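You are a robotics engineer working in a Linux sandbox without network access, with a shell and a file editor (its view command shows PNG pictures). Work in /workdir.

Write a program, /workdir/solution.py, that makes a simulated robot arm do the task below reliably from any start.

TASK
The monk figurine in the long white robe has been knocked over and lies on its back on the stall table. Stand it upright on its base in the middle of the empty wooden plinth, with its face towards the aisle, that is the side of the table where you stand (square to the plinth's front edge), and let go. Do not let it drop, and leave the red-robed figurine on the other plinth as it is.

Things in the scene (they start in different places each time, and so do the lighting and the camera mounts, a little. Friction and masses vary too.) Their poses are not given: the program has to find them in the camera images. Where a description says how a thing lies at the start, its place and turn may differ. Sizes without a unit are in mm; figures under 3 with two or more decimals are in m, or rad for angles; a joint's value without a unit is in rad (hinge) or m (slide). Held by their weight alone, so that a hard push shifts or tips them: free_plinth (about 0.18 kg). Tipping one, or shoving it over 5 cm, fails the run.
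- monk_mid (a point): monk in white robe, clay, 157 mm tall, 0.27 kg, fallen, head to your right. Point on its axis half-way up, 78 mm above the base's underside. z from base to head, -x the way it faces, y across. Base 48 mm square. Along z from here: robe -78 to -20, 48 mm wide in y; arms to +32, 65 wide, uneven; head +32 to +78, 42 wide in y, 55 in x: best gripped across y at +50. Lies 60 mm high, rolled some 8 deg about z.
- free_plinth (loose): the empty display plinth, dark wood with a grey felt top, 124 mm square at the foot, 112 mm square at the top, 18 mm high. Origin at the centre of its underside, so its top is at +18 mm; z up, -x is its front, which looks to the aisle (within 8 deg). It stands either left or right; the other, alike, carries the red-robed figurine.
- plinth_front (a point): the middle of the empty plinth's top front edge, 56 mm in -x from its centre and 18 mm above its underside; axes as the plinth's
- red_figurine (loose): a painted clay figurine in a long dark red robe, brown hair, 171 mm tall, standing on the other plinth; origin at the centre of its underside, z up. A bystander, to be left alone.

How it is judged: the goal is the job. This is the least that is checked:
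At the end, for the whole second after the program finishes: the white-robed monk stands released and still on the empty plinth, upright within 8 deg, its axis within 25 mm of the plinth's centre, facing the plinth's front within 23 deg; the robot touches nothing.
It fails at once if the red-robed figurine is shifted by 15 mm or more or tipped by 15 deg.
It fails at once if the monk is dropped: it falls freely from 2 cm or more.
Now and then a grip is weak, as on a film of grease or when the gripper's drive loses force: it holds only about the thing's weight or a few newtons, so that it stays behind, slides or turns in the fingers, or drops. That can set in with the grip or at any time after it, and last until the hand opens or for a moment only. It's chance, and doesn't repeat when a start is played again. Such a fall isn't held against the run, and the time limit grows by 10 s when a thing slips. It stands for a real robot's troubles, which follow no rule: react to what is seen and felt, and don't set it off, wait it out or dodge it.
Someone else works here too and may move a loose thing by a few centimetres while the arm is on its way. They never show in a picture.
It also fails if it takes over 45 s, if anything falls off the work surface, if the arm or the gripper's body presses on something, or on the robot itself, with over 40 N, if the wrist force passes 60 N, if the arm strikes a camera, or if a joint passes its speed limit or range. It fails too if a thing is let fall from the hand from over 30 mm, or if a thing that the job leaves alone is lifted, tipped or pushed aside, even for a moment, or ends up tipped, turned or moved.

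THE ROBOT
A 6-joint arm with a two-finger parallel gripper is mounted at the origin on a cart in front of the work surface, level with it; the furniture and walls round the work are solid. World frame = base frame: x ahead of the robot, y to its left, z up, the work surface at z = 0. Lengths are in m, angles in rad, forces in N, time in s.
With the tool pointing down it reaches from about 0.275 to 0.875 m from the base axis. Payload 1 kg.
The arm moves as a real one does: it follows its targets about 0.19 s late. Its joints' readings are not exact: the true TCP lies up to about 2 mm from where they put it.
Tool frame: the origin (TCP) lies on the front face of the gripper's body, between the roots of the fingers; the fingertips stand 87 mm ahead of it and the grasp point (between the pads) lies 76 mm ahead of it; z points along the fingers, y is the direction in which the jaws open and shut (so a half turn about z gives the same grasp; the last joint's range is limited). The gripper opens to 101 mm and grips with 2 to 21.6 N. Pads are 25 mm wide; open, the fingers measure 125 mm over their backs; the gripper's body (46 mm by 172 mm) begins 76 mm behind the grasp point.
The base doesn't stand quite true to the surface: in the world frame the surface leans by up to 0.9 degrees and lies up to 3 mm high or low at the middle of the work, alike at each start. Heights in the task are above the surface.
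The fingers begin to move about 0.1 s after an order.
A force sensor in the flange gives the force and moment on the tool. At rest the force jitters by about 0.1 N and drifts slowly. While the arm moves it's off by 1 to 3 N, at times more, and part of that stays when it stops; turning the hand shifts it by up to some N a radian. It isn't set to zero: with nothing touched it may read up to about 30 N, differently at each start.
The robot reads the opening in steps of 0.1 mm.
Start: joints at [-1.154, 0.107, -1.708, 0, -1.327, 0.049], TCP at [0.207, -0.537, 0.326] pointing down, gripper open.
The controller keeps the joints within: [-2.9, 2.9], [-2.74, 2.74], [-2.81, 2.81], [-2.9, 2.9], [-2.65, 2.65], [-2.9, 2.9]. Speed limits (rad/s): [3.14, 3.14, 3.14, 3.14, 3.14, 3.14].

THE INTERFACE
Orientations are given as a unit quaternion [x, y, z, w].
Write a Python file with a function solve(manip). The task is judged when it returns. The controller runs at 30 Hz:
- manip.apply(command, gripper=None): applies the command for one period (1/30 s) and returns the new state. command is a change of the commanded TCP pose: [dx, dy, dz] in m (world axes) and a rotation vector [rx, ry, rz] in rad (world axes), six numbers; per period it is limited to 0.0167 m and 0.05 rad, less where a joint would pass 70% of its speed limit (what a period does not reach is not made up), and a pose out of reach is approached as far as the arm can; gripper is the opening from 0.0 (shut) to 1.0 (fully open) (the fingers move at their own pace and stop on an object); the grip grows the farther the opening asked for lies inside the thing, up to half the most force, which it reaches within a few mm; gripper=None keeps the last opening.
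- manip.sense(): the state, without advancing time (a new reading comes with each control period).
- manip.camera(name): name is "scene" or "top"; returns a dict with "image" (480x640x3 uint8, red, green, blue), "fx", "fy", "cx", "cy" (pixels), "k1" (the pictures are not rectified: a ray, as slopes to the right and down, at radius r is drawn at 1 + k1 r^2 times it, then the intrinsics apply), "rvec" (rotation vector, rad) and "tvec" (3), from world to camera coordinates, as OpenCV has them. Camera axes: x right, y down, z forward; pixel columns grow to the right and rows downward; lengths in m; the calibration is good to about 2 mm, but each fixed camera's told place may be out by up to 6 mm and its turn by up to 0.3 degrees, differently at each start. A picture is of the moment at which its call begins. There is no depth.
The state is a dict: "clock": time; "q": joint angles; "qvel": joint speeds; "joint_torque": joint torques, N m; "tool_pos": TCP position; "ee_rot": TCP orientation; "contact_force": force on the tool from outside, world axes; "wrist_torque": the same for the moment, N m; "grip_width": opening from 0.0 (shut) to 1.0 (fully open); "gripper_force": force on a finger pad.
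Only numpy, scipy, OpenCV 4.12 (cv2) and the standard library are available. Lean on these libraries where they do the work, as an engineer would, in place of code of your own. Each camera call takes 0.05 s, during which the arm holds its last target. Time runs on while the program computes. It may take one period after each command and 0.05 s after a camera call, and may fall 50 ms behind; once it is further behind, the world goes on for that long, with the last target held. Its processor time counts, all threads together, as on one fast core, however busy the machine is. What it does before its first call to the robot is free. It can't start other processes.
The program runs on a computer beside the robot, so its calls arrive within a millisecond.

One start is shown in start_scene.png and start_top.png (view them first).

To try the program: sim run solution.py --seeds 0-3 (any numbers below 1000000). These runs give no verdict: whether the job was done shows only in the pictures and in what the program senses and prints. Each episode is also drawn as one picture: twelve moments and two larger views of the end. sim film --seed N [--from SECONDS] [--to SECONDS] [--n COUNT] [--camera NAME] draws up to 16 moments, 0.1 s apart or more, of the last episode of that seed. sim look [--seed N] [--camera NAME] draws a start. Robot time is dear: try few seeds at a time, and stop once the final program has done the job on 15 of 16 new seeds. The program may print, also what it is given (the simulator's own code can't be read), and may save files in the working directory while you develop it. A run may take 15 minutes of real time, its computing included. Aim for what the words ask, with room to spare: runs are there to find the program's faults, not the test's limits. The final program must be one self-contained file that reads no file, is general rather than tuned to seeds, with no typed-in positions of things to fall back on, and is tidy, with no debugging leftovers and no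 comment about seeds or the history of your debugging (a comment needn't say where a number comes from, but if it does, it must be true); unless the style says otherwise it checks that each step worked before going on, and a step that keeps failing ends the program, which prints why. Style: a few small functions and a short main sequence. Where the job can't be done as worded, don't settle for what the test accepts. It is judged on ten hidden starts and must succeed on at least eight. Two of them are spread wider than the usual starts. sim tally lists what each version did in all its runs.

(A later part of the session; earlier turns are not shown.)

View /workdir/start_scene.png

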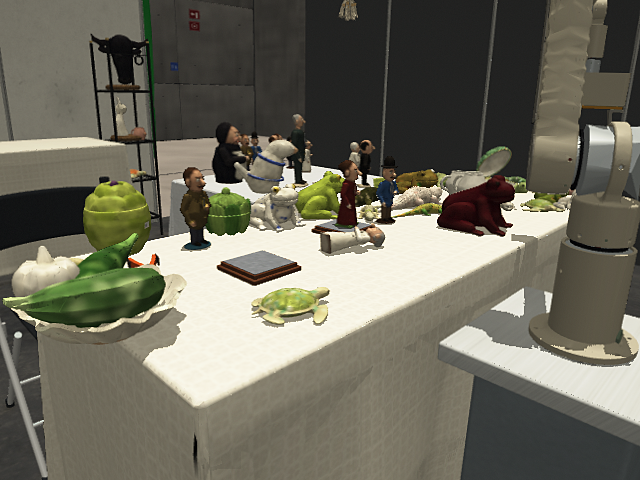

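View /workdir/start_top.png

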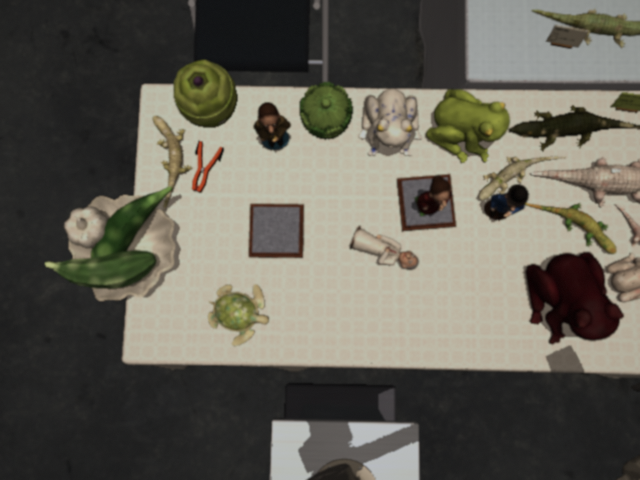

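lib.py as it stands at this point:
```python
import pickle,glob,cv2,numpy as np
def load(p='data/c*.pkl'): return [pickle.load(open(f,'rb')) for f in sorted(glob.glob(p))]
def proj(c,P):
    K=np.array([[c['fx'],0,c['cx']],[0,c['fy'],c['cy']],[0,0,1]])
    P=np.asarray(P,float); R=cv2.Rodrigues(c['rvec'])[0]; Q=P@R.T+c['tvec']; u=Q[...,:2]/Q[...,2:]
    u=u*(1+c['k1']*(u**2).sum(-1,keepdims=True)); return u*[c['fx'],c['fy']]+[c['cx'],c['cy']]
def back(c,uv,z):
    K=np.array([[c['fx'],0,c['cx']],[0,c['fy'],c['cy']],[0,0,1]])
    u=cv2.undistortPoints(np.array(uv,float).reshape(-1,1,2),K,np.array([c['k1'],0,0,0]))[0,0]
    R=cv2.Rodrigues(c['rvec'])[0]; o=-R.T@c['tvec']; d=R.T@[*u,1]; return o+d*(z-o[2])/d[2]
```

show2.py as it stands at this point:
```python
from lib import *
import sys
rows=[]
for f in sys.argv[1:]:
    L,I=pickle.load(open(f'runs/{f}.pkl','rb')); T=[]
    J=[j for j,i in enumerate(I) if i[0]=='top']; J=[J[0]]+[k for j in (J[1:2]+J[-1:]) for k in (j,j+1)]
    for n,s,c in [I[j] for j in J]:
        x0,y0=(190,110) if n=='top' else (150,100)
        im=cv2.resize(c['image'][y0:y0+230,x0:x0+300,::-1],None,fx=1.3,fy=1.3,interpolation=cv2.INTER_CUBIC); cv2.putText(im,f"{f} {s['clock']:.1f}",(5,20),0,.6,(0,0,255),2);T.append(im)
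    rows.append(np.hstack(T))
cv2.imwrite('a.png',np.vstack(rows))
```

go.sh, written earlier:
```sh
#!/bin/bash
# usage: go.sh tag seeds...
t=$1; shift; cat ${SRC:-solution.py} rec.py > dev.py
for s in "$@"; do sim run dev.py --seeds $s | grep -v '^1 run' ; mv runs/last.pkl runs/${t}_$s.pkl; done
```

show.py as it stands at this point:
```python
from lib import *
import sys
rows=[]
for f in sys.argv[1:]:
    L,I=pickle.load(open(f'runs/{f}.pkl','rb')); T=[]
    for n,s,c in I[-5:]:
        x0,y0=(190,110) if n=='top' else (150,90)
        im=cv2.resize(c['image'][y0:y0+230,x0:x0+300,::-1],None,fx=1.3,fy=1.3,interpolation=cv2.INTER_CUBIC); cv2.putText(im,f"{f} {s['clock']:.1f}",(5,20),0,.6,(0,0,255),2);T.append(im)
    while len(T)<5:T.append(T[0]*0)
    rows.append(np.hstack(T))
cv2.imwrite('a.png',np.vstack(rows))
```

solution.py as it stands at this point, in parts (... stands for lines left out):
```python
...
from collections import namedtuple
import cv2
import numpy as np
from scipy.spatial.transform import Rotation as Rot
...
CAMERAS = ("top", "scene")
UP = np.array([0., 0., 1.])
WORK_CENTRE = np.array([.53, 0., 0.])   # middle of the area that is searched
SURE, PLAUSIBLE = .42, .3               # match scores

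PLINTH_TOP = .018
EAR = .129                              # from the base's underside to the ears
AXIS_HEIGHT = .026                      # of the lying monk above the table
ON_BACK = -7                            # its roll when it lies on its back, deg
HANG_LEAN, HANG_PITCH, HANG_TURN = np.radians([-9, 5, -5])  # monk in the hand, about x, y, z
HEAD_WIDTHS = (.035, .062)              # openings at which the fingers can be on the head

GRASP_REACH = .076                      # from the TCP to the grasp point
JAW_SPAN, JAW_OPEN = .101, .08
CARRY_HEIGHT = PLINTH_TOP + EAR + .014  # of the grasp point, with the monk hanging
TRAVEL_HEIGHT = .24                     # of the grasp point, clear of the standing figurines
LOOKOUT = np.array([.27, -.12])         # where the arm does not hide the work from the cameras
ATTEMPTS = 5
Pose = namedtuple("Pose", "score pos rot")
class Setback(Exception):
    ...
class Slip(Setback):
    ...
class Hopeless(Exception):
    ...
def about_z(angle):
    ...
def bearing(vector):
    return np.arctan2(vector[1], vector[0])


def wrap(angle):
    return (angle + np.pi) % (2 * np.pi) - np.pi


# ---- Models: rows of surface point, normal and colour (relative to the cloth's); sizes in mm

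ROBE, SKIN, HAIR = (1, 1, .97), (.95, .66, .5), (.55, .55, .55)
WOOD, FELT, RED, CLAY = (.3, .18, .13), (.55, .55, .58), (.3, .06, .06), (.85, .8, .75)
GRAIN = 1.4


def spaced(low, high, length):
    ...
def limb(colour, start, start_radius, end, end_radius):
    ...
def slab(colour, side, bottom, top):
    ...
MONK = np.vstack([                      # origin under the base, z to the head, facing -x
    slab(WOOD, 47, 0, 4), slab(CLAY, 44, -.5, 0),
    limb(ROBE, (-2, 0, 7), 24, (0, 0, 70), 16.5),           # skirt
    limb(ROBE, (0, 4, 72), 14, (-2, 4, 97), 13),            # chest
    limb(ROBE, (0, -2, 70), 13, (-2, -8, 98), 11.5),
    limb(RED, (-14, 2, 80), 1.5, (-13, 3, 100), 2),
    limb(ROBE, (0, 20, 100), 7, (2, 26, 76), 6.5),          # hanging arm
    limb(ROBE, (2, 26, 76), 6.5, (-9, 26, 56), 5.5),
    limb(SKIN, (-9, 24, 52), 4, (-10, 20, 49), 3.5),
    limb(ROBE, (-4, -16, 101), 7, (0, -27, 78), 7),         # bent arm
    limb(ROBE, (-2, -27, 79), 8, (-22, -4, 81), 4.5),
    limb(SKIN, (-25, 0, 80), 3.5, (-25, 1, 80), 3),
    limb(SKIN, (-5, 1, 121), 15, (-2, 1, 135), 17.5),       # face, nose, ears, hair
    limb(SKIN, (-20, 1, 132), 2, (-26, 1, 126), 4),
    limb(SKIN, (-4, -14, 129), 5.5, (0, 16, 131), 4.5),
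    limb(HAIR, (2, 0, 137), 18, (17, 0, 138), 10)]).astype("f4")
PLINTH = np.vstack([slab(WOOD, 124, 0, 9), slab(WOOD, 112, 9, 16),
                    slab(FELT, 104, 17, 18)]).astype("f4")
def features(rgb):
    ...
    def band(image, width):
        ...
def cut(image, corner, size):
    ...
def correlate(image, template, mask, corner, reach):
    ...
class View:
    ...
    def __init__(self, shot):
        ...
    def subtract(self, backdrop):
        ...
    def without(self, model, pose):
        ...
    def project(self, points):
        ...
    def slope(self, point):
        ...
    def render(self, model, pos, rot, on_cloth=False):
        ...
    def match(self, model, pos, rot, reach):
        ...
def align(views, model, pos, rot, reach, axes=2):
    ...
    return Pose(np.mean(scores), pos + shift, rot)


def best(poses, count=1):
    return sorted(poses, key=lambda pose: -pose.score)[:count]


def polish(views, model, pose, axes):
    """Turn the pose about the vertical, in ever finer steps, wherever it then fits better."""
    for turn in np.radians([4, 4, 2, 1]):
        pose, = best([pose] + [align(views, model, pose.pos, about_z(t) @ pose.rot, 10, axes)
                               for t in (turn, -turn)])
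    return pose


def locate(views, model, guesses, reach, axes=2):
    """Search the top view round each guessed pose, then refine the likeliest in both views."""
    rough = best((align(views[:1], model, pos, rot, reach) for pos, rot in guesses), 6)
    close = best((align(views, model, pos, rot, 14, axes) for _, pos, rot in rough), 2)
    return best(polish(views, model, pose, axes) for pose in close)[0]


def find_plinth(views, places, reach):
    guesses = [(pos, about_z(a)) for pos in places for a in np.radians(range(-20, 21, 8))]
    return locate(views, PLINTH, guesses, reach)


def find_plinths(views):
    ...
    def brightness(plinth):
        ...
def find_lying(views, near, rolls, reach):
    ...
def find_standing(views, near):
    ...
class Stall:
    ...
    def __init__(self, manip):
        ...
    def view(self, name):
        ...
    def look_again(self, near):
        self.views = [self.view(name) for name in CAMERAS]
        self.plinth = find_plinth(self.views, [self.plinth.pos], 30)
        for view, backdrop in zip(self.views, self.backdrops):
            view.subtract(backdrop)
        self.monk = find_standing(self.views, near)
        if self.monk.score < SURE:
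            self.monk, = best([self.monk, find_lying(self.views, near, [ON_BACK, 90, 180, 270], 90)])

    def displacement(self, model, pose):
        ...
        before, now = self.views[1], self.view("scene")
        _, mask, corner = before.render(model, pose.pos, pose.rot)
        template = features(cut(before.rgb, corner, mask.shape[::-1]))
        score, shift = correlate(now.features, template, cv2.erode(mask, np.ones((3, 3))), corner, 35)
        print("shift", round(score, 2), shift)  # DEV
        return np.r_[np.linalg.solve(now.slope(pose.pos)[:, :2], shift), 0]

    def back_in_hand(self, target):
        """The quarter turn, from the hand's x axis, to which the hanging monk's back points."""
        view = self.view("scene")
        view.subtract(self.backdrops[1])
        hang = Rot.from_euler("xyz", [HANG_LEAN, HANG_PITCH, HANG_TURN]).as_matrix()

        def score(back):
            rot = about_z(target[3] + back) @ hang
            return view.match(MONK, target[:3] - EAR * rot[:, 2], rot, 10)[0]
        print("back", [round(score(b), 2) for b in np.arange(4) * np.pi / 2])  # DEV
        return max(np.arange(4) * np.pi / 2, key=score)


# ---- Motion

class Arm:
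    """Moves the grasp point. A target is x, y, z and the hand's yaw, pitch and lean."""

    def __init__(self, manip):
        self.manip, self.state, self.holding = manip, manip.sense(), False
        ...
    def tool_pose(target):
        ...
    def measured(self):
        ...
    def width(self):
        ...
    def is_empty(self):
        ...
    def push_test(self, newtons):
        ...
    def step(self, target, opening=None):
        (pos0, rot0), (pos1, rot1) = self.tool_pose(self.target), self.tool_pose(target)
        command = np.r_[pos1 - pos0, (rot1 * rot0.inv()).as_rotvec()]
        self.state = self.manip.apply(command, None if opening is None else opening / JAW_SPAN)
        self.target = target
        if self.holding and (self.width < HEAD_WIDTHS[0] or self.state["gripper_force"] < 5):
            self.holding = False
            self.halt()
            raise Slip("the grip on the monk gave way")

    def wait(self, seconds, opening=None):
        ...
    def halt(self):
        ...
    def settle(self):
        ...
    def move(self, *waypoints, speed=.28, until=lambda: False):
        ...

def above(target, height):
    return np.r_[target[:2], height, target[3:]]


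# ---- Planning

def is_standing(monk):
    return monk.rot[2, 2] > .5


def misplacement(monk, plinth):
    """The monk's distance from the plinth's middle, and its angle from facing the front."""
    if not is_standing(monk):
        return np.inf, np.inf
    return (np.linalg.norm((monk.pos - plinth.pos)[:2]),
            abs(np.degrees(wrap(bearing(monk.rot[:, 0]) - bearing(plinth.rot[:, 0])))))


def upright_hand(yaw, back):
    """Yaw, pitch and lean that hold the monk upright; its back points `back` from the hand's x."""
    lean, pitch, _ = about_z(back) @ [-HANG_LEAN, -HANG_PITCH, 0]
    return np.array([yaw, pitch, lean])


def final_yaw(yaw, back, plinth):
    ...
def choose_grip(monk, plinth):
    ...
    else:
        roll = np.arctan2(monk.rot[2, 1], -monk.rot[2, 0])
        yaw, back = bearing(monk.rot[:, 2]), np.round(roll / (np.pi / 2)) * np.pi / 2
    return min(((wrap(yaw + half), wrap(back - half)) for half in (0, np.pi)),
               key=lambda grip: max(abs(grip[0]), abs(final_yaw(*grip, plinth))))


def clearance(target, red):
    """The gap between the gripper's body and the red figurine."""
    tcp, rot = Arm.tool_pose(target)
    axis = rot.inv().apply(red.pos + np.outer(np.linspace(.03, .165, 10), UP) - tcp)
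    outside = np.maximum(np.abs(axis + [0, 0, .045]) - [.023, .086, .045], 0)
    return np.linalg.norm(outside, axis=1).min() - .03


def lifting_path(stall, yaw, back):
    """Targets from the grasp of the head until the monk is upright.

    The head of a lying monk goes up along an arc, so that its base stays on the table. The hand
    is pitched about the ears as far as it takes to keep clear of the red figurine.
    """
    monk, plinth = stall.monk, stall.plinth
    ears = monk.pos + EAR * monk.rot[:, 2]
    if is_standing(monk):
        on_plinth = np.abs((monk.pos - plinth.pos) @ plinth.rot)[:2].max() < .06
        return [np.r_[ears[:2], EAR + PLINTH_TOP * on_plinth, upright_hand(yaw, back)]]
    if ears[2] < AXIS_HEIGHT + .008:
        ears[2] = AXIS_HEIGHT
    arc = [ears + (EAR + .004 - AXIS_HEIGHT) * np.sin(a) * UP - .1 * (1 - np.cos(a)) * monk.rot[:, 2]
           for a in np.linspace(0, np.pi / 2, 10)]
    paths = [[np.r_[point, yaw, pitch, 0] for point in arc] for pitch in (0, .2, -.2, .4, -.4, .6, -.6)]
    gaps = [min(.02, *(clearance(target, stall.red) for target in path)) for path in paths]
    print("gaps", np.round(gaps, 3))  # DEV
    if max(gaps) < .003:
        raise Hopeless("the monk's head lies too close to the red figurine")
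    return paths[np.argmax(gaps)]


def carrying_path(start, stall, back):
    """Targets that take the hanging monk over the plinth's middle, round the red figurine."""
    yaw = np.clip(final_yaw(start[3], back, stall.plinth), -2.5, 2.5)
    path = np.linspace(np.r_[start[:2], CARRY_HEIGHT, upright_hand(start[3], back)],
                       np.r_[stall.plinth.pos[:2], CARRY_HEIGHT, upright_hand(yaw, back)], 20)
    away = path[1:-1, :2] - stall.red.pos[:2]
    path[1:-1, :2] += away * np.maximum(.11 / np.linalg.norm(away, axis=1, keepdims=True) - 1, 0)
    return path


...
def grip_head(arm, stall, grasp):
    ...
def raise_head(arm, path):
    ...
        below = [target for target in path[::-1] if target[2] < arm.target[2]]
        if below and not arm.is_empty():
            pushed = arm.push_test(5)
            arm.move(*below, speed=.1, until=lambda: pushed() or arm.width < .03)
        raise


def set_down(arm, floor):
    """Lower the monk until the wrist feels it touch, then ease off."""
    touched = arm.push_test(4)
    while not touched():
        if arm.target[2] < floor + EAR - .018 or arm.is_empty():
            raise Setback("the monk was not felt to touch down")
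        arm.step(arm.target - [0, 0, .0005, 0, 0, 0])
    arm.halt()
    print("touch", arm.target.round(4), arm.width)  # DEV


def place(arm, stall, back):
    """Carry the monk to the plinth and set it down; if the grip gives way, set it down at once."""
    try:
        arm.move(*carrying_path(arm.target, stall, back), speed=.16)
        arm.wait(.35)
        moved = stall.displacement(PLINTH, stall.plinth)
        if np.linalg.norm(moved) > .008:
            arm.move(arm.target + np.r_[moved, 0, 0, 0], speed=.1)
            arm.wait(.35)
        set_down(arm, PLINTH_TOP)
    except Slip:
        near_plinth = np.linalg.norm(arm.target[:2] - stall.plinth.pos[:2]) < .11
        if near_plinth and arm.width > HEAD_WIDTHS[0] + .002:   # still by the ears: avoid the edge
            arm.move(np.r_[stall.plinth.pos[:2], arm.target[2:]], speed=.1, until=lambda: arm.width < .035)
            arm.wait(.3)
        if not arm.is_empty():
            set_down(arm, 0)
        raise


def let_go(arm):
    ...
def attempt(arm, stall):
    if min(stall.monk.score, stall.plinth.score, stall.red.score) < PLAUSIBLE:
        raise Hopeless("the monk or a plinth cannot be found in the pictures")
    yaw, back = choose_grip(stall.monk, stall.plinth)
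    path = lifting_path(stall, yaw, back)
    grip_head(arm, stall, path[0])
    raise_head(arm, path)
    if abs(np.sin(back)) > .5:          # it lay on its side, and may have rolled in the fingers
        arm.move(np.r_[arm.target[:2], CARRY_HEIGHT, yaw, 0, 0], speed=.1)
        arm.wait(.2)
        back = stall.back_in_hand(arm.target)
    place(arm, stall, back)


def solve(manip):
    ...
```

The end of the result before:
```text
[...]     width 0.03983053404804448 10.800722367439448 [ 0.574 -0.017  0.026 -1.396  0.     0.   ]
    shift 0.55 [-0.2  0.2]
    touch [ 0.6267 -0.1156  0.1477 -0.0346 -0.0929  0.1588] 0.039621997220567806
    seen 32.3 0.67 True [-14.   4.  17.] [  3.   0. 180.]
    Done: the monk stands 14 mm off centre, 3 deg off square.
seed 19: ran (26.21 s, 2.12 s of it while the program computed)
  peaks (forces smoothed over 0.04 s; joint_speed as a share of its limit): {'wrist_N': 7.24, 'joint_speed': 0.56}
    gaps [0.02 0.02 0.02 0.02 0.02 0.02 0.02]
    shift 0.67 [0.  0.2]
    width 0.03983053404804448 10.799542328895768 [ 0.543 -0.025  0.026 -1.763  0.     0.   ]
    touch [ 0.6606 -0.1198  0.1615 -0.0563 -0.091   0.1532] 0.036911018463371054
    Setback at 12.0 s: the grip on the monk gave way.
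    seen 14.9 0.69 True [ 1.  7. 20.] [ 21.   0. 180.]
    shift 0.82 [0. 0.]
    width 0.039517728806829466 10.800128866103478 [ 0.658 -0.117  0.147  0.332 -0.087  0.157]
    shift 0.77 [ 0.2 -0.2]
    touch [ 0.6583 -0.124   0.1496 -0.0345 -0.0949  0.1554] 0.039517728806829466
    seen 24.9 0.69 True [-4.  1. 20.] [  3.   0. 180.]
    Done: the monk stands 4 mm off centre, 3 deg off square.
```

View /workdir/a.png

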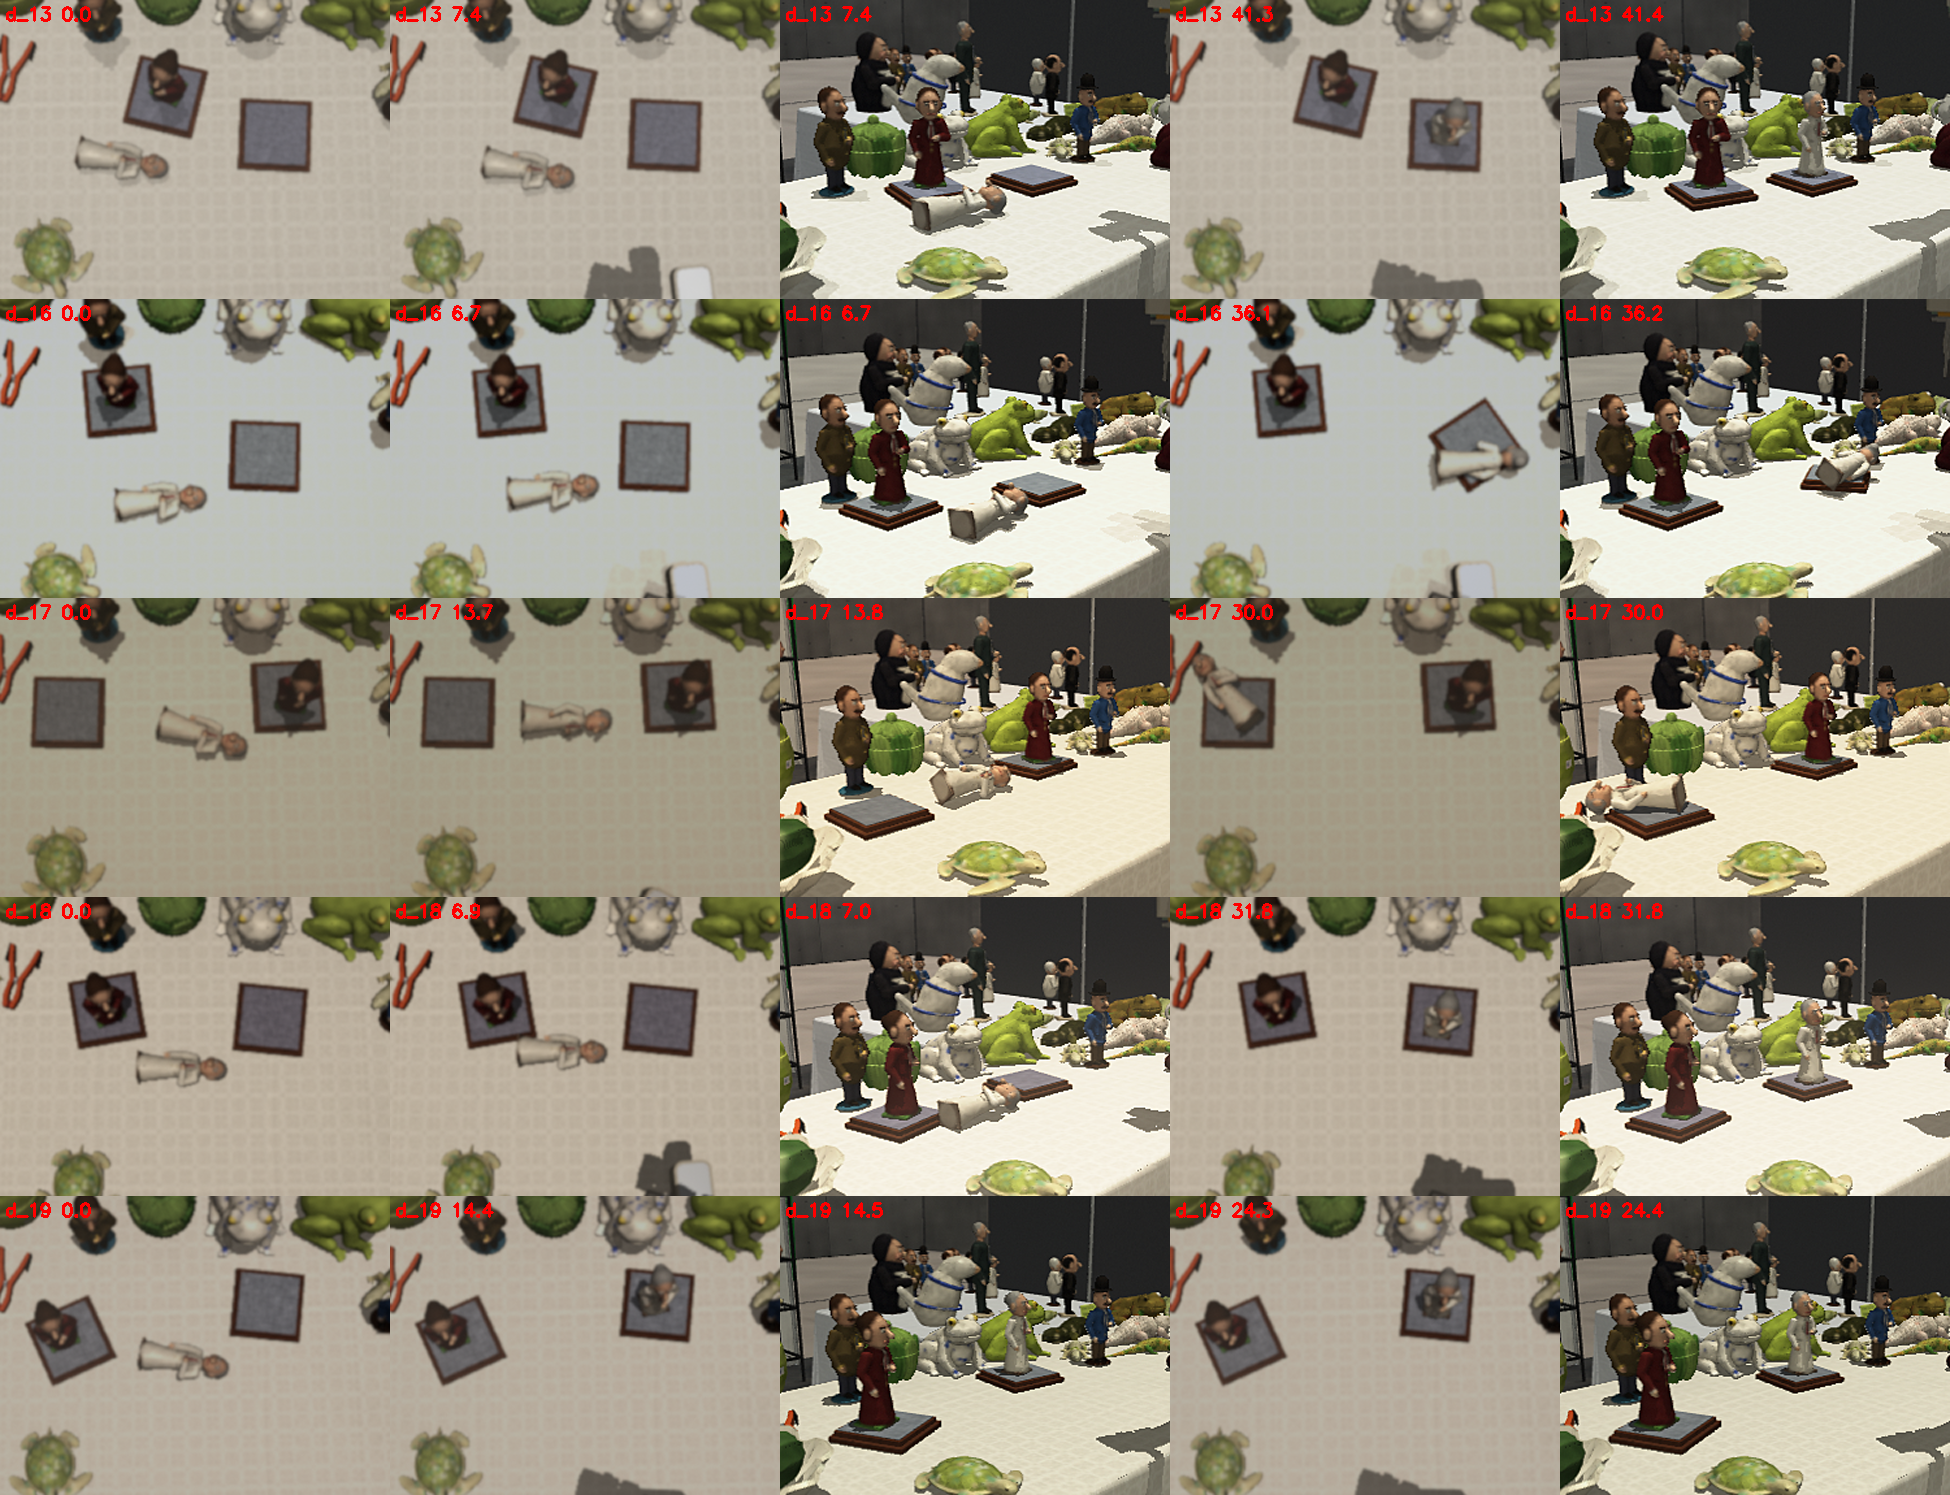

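```bash
cd /workdir; python3 - <<'E'
from lib import *
rows=[]
for f in ('d_16','d_17'):
    L,I=pickle.load(open(f'runs/{f}.pkl','rb')); T=[]
    t0,t1=(17,37) if f=='d_16' else (13,31)
    for n,s,c in [i for i in I if t0<i[1]['clock']<t1][:5]:
        p=s['tool_pos']-[0,0,.13] if s['tool_pos'][0]>.35 else np.array([.54,.1,.03] if f=='d_16' else [.61,.05,.03])
        im=cv2.resize(cv2.getRectSubPix(np.ascontiguousarray(c['image'][...,::-1]),(130,150),proj(c,p)),None,fx=3,fy=3,interpolation=cv2.INTER_CUBIC); cv2.putText(im,f"{f} {s['clock']:.1f}",(5,20),0,.6,(0,0,255),2);T.append(im)
    rows.append(np.hstack(T))
    print([ (round(s['clock'],1),round(s['grip_width']*101,1)) for s in L if t0+5<s['clock']<t1-3][::8])
cv2.imwrite('a.png',np.vstack(rows))
E
```

View /workdir/a.png

```text
[(22.0, 80.0), (22.3, 80.0), (22.5, 80.0), (22.8, 80.0), (23.1, 80.0), (23.3, 80.0), (23.7, 80.0), (23.9, 80.0), (24.2, 80.0), (24.5, 80.0), (24.7, 75.2), (25.0, 44.6), (25.3, 44.6), (25.5, 44.6), (25.8, 44.1), (26.1, 43.1), (26.3, 42.5), (26.6, 40.6), (26.9, 38.9), (27.1, 38.8), (27.4, 38.4), (27.7, 37.6), (27.9, 37.5), (28.2, 37.5), (28.5, 37.5), (28.8, 37.5), (29.0, 37.4), (29.3, 37.4), (29.6, 37.4), (29.8, 37.4), (30.1, 37.5), (30.4, 37.4), (30.6, 37.4), (30.9, 37.4), (31.2, 37.4), (31.4, 37.4), (31.7, 37.4), (32.0, 37.4), (32.3, 37.4), (32.6, 37.4), (32.8, 37.4), (33.1, 37.4), (33.4, 37.4), (33.6, 37.3), (33.9, 37.2)]
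[(18.0, 80.0), (18.3, 80.0), (18.6, 80.0), (18.9, 80.0), (19.1, 80.0), (19.4, 80.0), (19.7, 48.0), (19.9, 44.0), (20.2, 43.6), (20.5, 40.7), (20.7, 39.7), (21.0, 38.4), (21.3, 36.4), (21.5, 36.4), (21.8, 36.4), (22.1, 36.4), (22.4, 36.4), (22.6, 36.4), (22.9, 36.4), (23.2, 36.4), (23.4, 36.4), (23.7, 36.4), (24.0, 36.4), (24.2, 36.4), (24.5, 36.4), (24.8, 36.4), (25.1, 36.4), (25.4, 36.4), (25.6, 36.4), (25.9, 36.4), (26.2, 36.4), (26.4, 36.4), (26.7, 36.4), (27.0, 36.4), (27.2, 38.0), (27.5, 73.1), (27.8, 80.0)]
```

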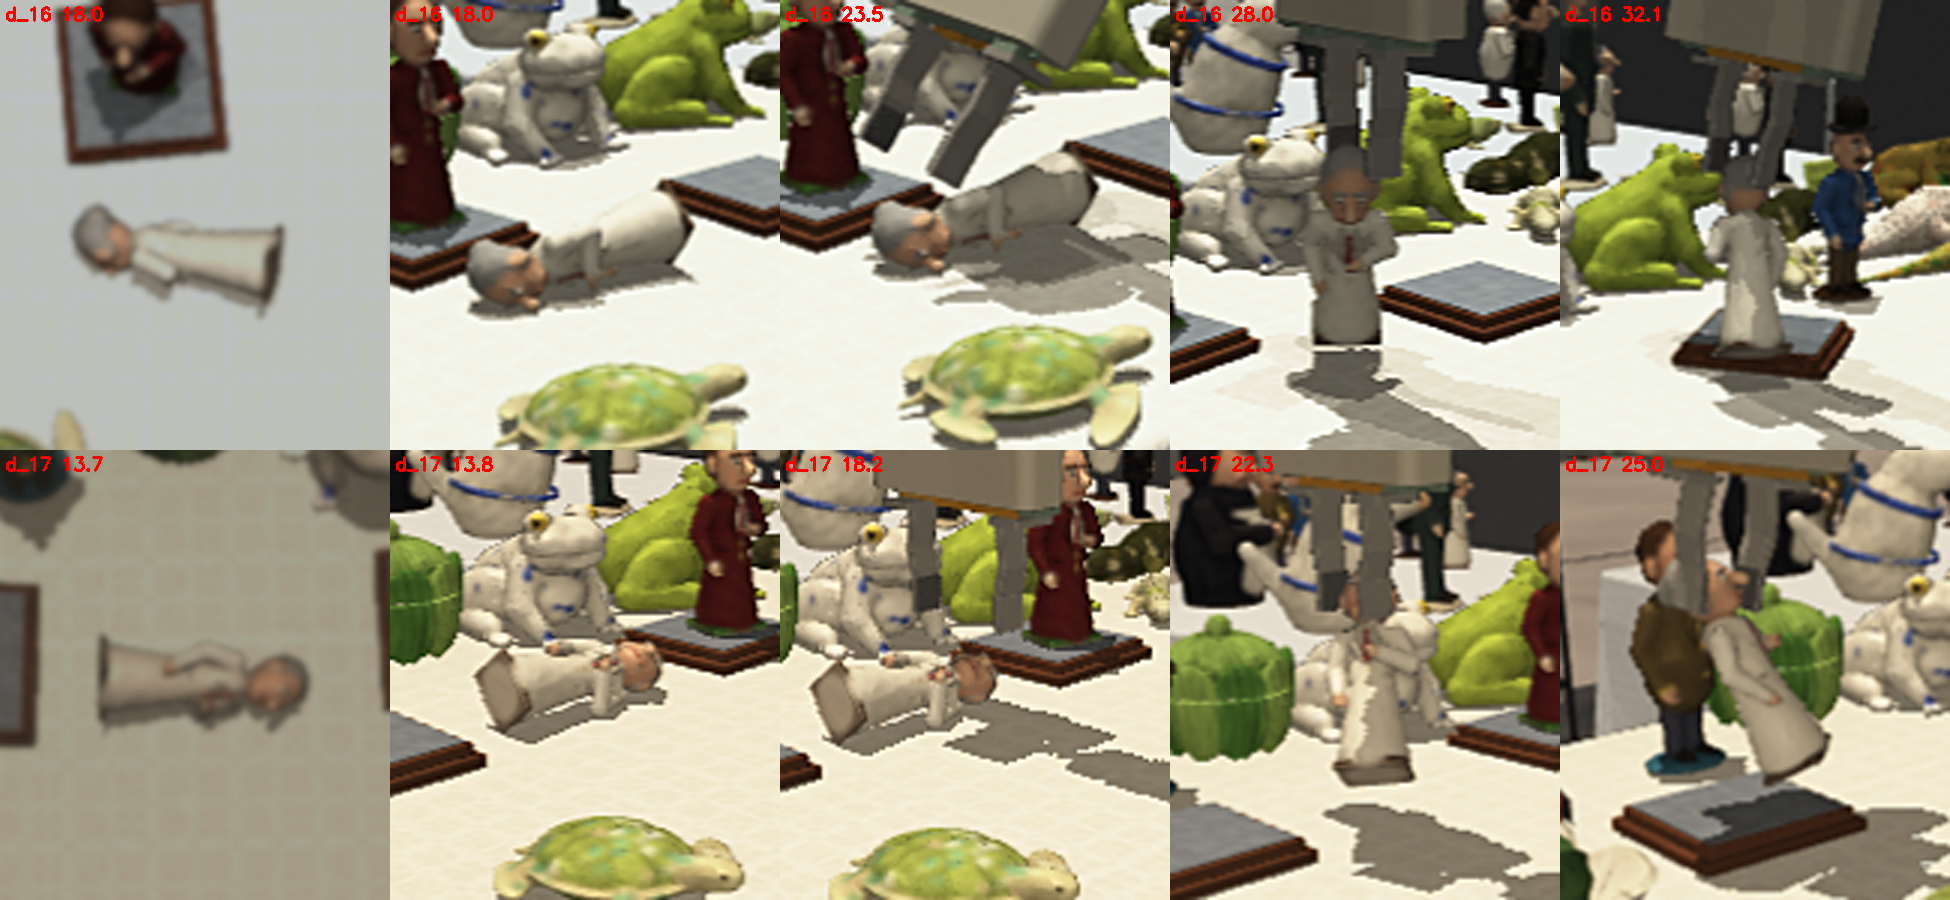

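```bash
cd /workdir; python3 - <<'E'
s=open('solution.py').read()
def rep(a,b):
    global s
    assert a in s,a
    s=s.replace(a,b,1)
def between(a,b,new):
    global s
    i=s.index(a); j=s.index(b,i); s=s[:i]+new+s[j:]
between("HANG_LEAN, HANG_PITCH","HEAD_WIDTHS",'''HANG = Rot.from_euler("xyz", [-9, 5, -5], degrees=True).as_matrix()     # monk in a level hand
EAR_WIDTHS = (.0388, .041)              # openings at which the fingers are on the ears
''')
between("def polish(","def locate(",'''def polish(views, model, pose, axes):
    """Turn the pose in ever finer steps: about the vertical and, if it lies, about its own axis."""
    for step in np.radians([4, 4, 2, 1]):
        for turn in [step * UP] + [4 * step * pose.rot[:, 2]] * (not is_upright(pose)):
            turned = Rot.from_rotvec([turn, -turn]).as_matrix() @ pose.rot
            pose, = best([pose] + [align(views, model, pose.pos, rot, 10, axes) for rot in turned])
    return pose


''')
between("def is_standing","def misplacement","")
s=s.replace("is_standing","is_upright")
rep("# ---- Models",'''def is_upright(pose):
    return pose.rot[2, 2] > .5


def hand_rotation(target):
    """A target's turn from the level hand: fingers down, opening along y."""
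    return Rot.from_euler("ZYX", target[3:]).as_matrix()


# ---- Models''')
rep("range(-20, 21, 8)","range(-32, 33, 8)")
rep("        self.monk, = best([self.monk, find_lying(self.views, near, [ON_BACK, 90, 180, 270], 90)])","        lying = find_lying(self.views, near, ON_BACK + np.arange(0, 360, 72), 90)\n            self.monk, = best([self.monk, lying])")
between("    def back_in_hand","# ---- Motion",'''    def fit_hang(self, sightings):
        """The monk's rotation in the hand, from pairs of a side view and the hand's target."""
        def fit(hang):
            rots = [hand_rotation(target) @ hang for _, target in sightings]
            return Pose(np.mean([view.match(MONK, target[:3] - EAR * rot[:, 2], rot, 10)[0]
                                 for (view, target), rot in zip(sightings, rots)]), None, hang)
        for view, _ in sightings:
            view.subtract(self.backdrops[1])
        tilts = Rot.from_rotvec([[0, pitch, 0] for pitch in (-.3, 0, .3)]).as_matrix()
        poses = best((fit(tilt @ about_z(a)) for tilt in tilts for a in np.arange(8) * np.pi / 4), 3)
        for turn in np.radians([step * axis for step in (12, 8, 4) for axis in np.diag([1, 1, 2])]):
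            both_ways = Rot.from_rotvec([turn, -turn]).as_matrix()
            poses = [best([pose, *map(fit, both_ways @ pose.rot)])[0] for pose in poses]
        print("hang", [(round(p.score, 2), Rot.from_matrix(p.rot).as_euler("zxy", degrees=True).round()) for p in poses])  # DEV
        return best(poses)[0].rot


''')
between("def upright_hand","def clearance",'''def hand_angles(monk_rot, hang, near_yaw):
    """The yaw, pitch and lean that give a monk, held as in `hang`, the rotation wanted."""
    yaw, pitch, lean = Rot.from_matrix(monk_rot @ hang.T).as_euler("ZYX")
    return np.array([near_yaw + wrap(yaw - near_yaw), pitch, lean])


def choose_grip(monk, plinth):
    """The hand's yaw and the expected hang: of the two half turns, the one that winds up least."""
    upright = is_upright(monk)
    yaw = hand_angles(monk.rot, HANG, 0)[0] if upright else bearing(monk.rot[:, 2])
    face_down = np.pi * (not upright and monk.rot[2, 0] > 0)
    grips = [(wrap(yaw + half), about_z(half + face_down) @ HANG) for half in (0, np.pi)]
    return min(grips, key=lambda g: max(abs(g[0]), abs(hand_angles(plinth.rot, g[1], g[0])[0])))


''')
rep("def lifting_path(stall, yaw, back)","def lifting_path(stall, yaw, hang)")
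rep("upright_hand(yaw, back)]]","hand_angles(monk.rot, hang, yaw)]]")
between("    paths = [[np.r_[point","def carrying_path",'''    pitches = np.array([0, .2, -.2, .4, -.4, .6, -.6])
    paths = [[np.r_[point, yaw, pitch, 0] for point in arc] for pitch in pitches]
    gaps = np.array([min(clearance(target, stall.red) for target in path) for path in paths])
    print("gaps", np.round(gaps, 3))  # DEV
    if gaps.max() < .003:
        raise Hopeless("the monk's head lies too close to the red figurine")
    return paths[np.argmax(np.minimum(gaps, .018) - .012 * np.abs(pitches) - (gaps < .003))]


''')
between("def carrying_path","    away =",'''def carrying_path(start, stall, hang):
    """Targets that take the hanging monk over the plinth's middle, round the red figurine."""
    yaw, *tilt = hand_angles(stall.plinth.rot, hang, start[3])
    height = max(start[2], CARRY_HEIGHT)
    path = np.linspace(np.r_[start[:2], height, start[3], tilt],
                       np.r_[stall.plinth.pos[:2], height, np.clip(yaw, -2.5, 2.5), tilt], 20)
''')
rep("def set_down(",'''def measure_hang(arm, stall):
    """Show the hanging monk to the side camera from two directions."""
    sightings = []
    for yaw in arm.target[3] - np.copysign([0, 1.1], arm.target[3]):
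        arm.move(np.r_[arm.target[:2], CARRY_HEIGHT + .01, yaw, 0, 0], speed=.1)
        arm.wait(.25)
        sightings.append((stall.view("scene"), arm.measured()))
    return stall.fit_hang(sightings)


def set_down(''')
between("def place(","        arm.wait(.35)",'''def place(arm, stall, hang):
    """Carry the monk to the plinth and set it down; if the grip gives way, set it down at once."""
    try:
        on_its_back = stall.monk.rot[2, 0] < -.9
        if not (EAR_WIDTHS[0] < arm.width < EAR_WIDTHS[1] and (on_its_back or is_upright(stall.monk))):
            hang = measure_hang(arm, stall)
        arm.move(*carrying_path(arm.target, stall, hang), speed=.13)
''')
rep("        if near_plinth and arm.width > HEAD_WIDTHS[0] + .002:   # still by the ears: avoid the edge\n            arm.move(np.r_[stall.plinth.pos[:2], arm.target[2:]], speed=.1, until=lambda: arm.width < .035)","        if near_plinth and arm.width > EAR_WIDTHS[0]:       # still by the ears: avoid the edge\n            arm.move(np.r_[stall.plinth.pos[:2], arm.target[2:]], speed=.1,\n                     until=lambda: arm.width < EAR_WIDTHS[0])")
between("    yaw, back = choose_grip","def solve",'''    yaw, hang = choose_grip(stall.monk, stall.plinth)
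    path = lifting_path(stall, yaw, hang)
    grip_head(arm, stall, path[0])
    raise_head(arm, path)
    place(arm, stall, hang)


''')
open('solution.py','w').write(s)
E
for p in "16 3.0" "17 3.5" "20 2.9" "21 3.3"; do set -- $p; echo $2 > inj; ./go.sh e $1 | grep -v -e drawn -e printed -e gaps; done; echo 0 > inj; python3 show2.py e_{16,17,20,21}
```

View /workdir/a.png

```text
seed 16: ran (30.46 s, 4.36 s of it while the program computed)
  peaks (forces smoothed over 0.04 s; joint_speed as a share of its limit): {'wrist_N': 10.89, 'joint_speed': 0.61}; upsets: ['white_monk was moved 20 mm at 3.8 s']
    shift 0.65 [-5.4 -2.6]
    Setback at 5.2 s: the monk has been moved.
    seen 9.1 0.57 False [-71. 254.  26.] [-171.  -84.  -11.]
    shift 0.77 [0.  0.2]
    width 0.03983053404804448 10.800004634620564 [ 0.502  0.014  0.026 -1.466  0.     0.   ]
    Setback at 16.6 s: the monk was not felt to touch down.
    seen 19.2 0.48 True [-51. 109.   5.] [-22.   0. 180.]
    shift 0.85 [0.2 0. ]
    width 0.04003907087552115 10.80035182647407 [ 0.509 -0.003  0.129 -0.363 -0.1    0.15 ]
    shift 0.61 [0. 0.]
    touch [ 0.5622 -0.1115  0.1483  0.0218 -0.106   0.1505] 0.04003907087552115
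    seen 29.2 0.66 True [-1. -1. 16.] [  0.   0. 180.]
    Done: the monk stands 1 mm off centre, 0 deg off square.
seed 17: ran (31.7 s, 3.72 s of it while the program computed)
  peaks (forces smoothed over 0.04 s; joint_speed as a share of its limit): {'wrist_N': 6.47, 'joint_speed': 0.44}
    shift 0.81 [0.2 0.2]
    width 0.03983053404804448 10.79980370348494 [ 0.565 -0.048  0.026 -1.885  0.     0.   ]
    touch [ 0.6187  0.1598  0.1618 -0.6615 -0.1034  0.1515] 0.03378296605122097
    Setback at 11.5 s: the grip on the monk gave way.
    seen 16.0 0.58 False [   1. -107.   23.] [178. -95.  -7.]
    shift 0.81 [0.2 0.2]
    width 0.03983053404804448 10.79966528541263 [ 0.62  -0.003  0.026 -1.658  0.     0.   ]
    shift 0.75 [-0.2  0. ]
    touch [ 0.6327  0.2337  0.1463  0.0198 -0.1049  0.1542] 0.039517728806829466
    seen 30.4 0.62 True [-1.  5. 16.] [ -1.   0. 180.]
    Done: the monk stands 5 mm off centre, 1 deg off square.
seed 20: ran (34.23 s, 5.38 s of it while the program computed)
  peaks (forces smoothed over 0.04 s; joint_speed as a share of its limit): {'wrist_N': 3.95, 'joint_speed': 0.6}; upsets: ['white_monk was moved 26 mm at 3.3 s']
    shift 0.69 [2.4 3.6]
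    Setback at 4.8 s: the monk has been moved.
    seen 8.8 0.47 False [-67. 268.  18.] [177. -84.  -7.]
    shift 0.73 [0.  0.2]
    width 0.03983053404804448 10.757373496871878 [ 0.521 -0.06   0.026 -1.463  0.     0.   ]
    Setback at 16.2 s: the monk was not felt to touch down.
    seen 20.0 0.57 False [-102.  265.   25.] [-180.  -90.  -11.]
    shift 0.72 [ 0.2 -0.2]
    width 0.03983053404804448 10.756411076108634 [ 0.472 -0.064  0.026 -1.571  0.     0.   ]
    shift 0.63 [0. 0.]
    touch [ 0.5764 -0.2001  0.1472  0.0722 -0.1041  0.1503] 0.03941346039309113
    seen 32.9 0.52 True [ -9. -17.  14.] [ -7.   0. 180.]
    Done: the monk stands 19 mm off centre, 7 deg off square.
seed 21: stopped at 45.00 s: out of time (45.0 s, 4.23 s of it while the program computed)
  peaks (forces smoothed over 0.04 s; joint_speed as a share of its limit): {'wrist_N': 3.86, 'joint_speed': 0.53}
    shift 0.81 [0. 0.]
    width 0.03983053404804448 10.800245488499058 [ 0.452  0.036  0.026 -1.693  0.     0.   ]
    Setback at 10.6 s: the monk was not felt to touch down.
    seen 14.9 0.55 False [-114.   16.   28.] [  83.  175. -175.]
    shift 0.82 [-0.2  0. ]
    width 0.03993480246178281 10.799802394903963 [ 0.411  0.106  0.026 -0.084  0.     0.   ]
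    hang [(np.float64(0.49), array([ 89., -20., -39.])), (np.float64(0.46), array([ 55., -21., -40.])), (np.float64(0.44), array([145., -21., -40.]))]
    shift 0.67 [0. 0.]
    touch [ 0.6551  0.0802  0.1428 -1.4043  0.6249  0.4443] 0.03993480246178281
    seen 33.9 0.6 True [ 36. -14.  17.] [-84.   0. 180.]
    shift 0.89 [0.2 0. ]
    width 0.03993480246178281 10.800177943892777 [ 0.69   0.065  0.147 -1.515 -0.1    0.15 ]
    shift 0.71 [0.2 0. ]
    touch [ 0.6562  0.0794  0.1491 -0.0498 -0.1057  0.1532] 0.03993480246178281
```

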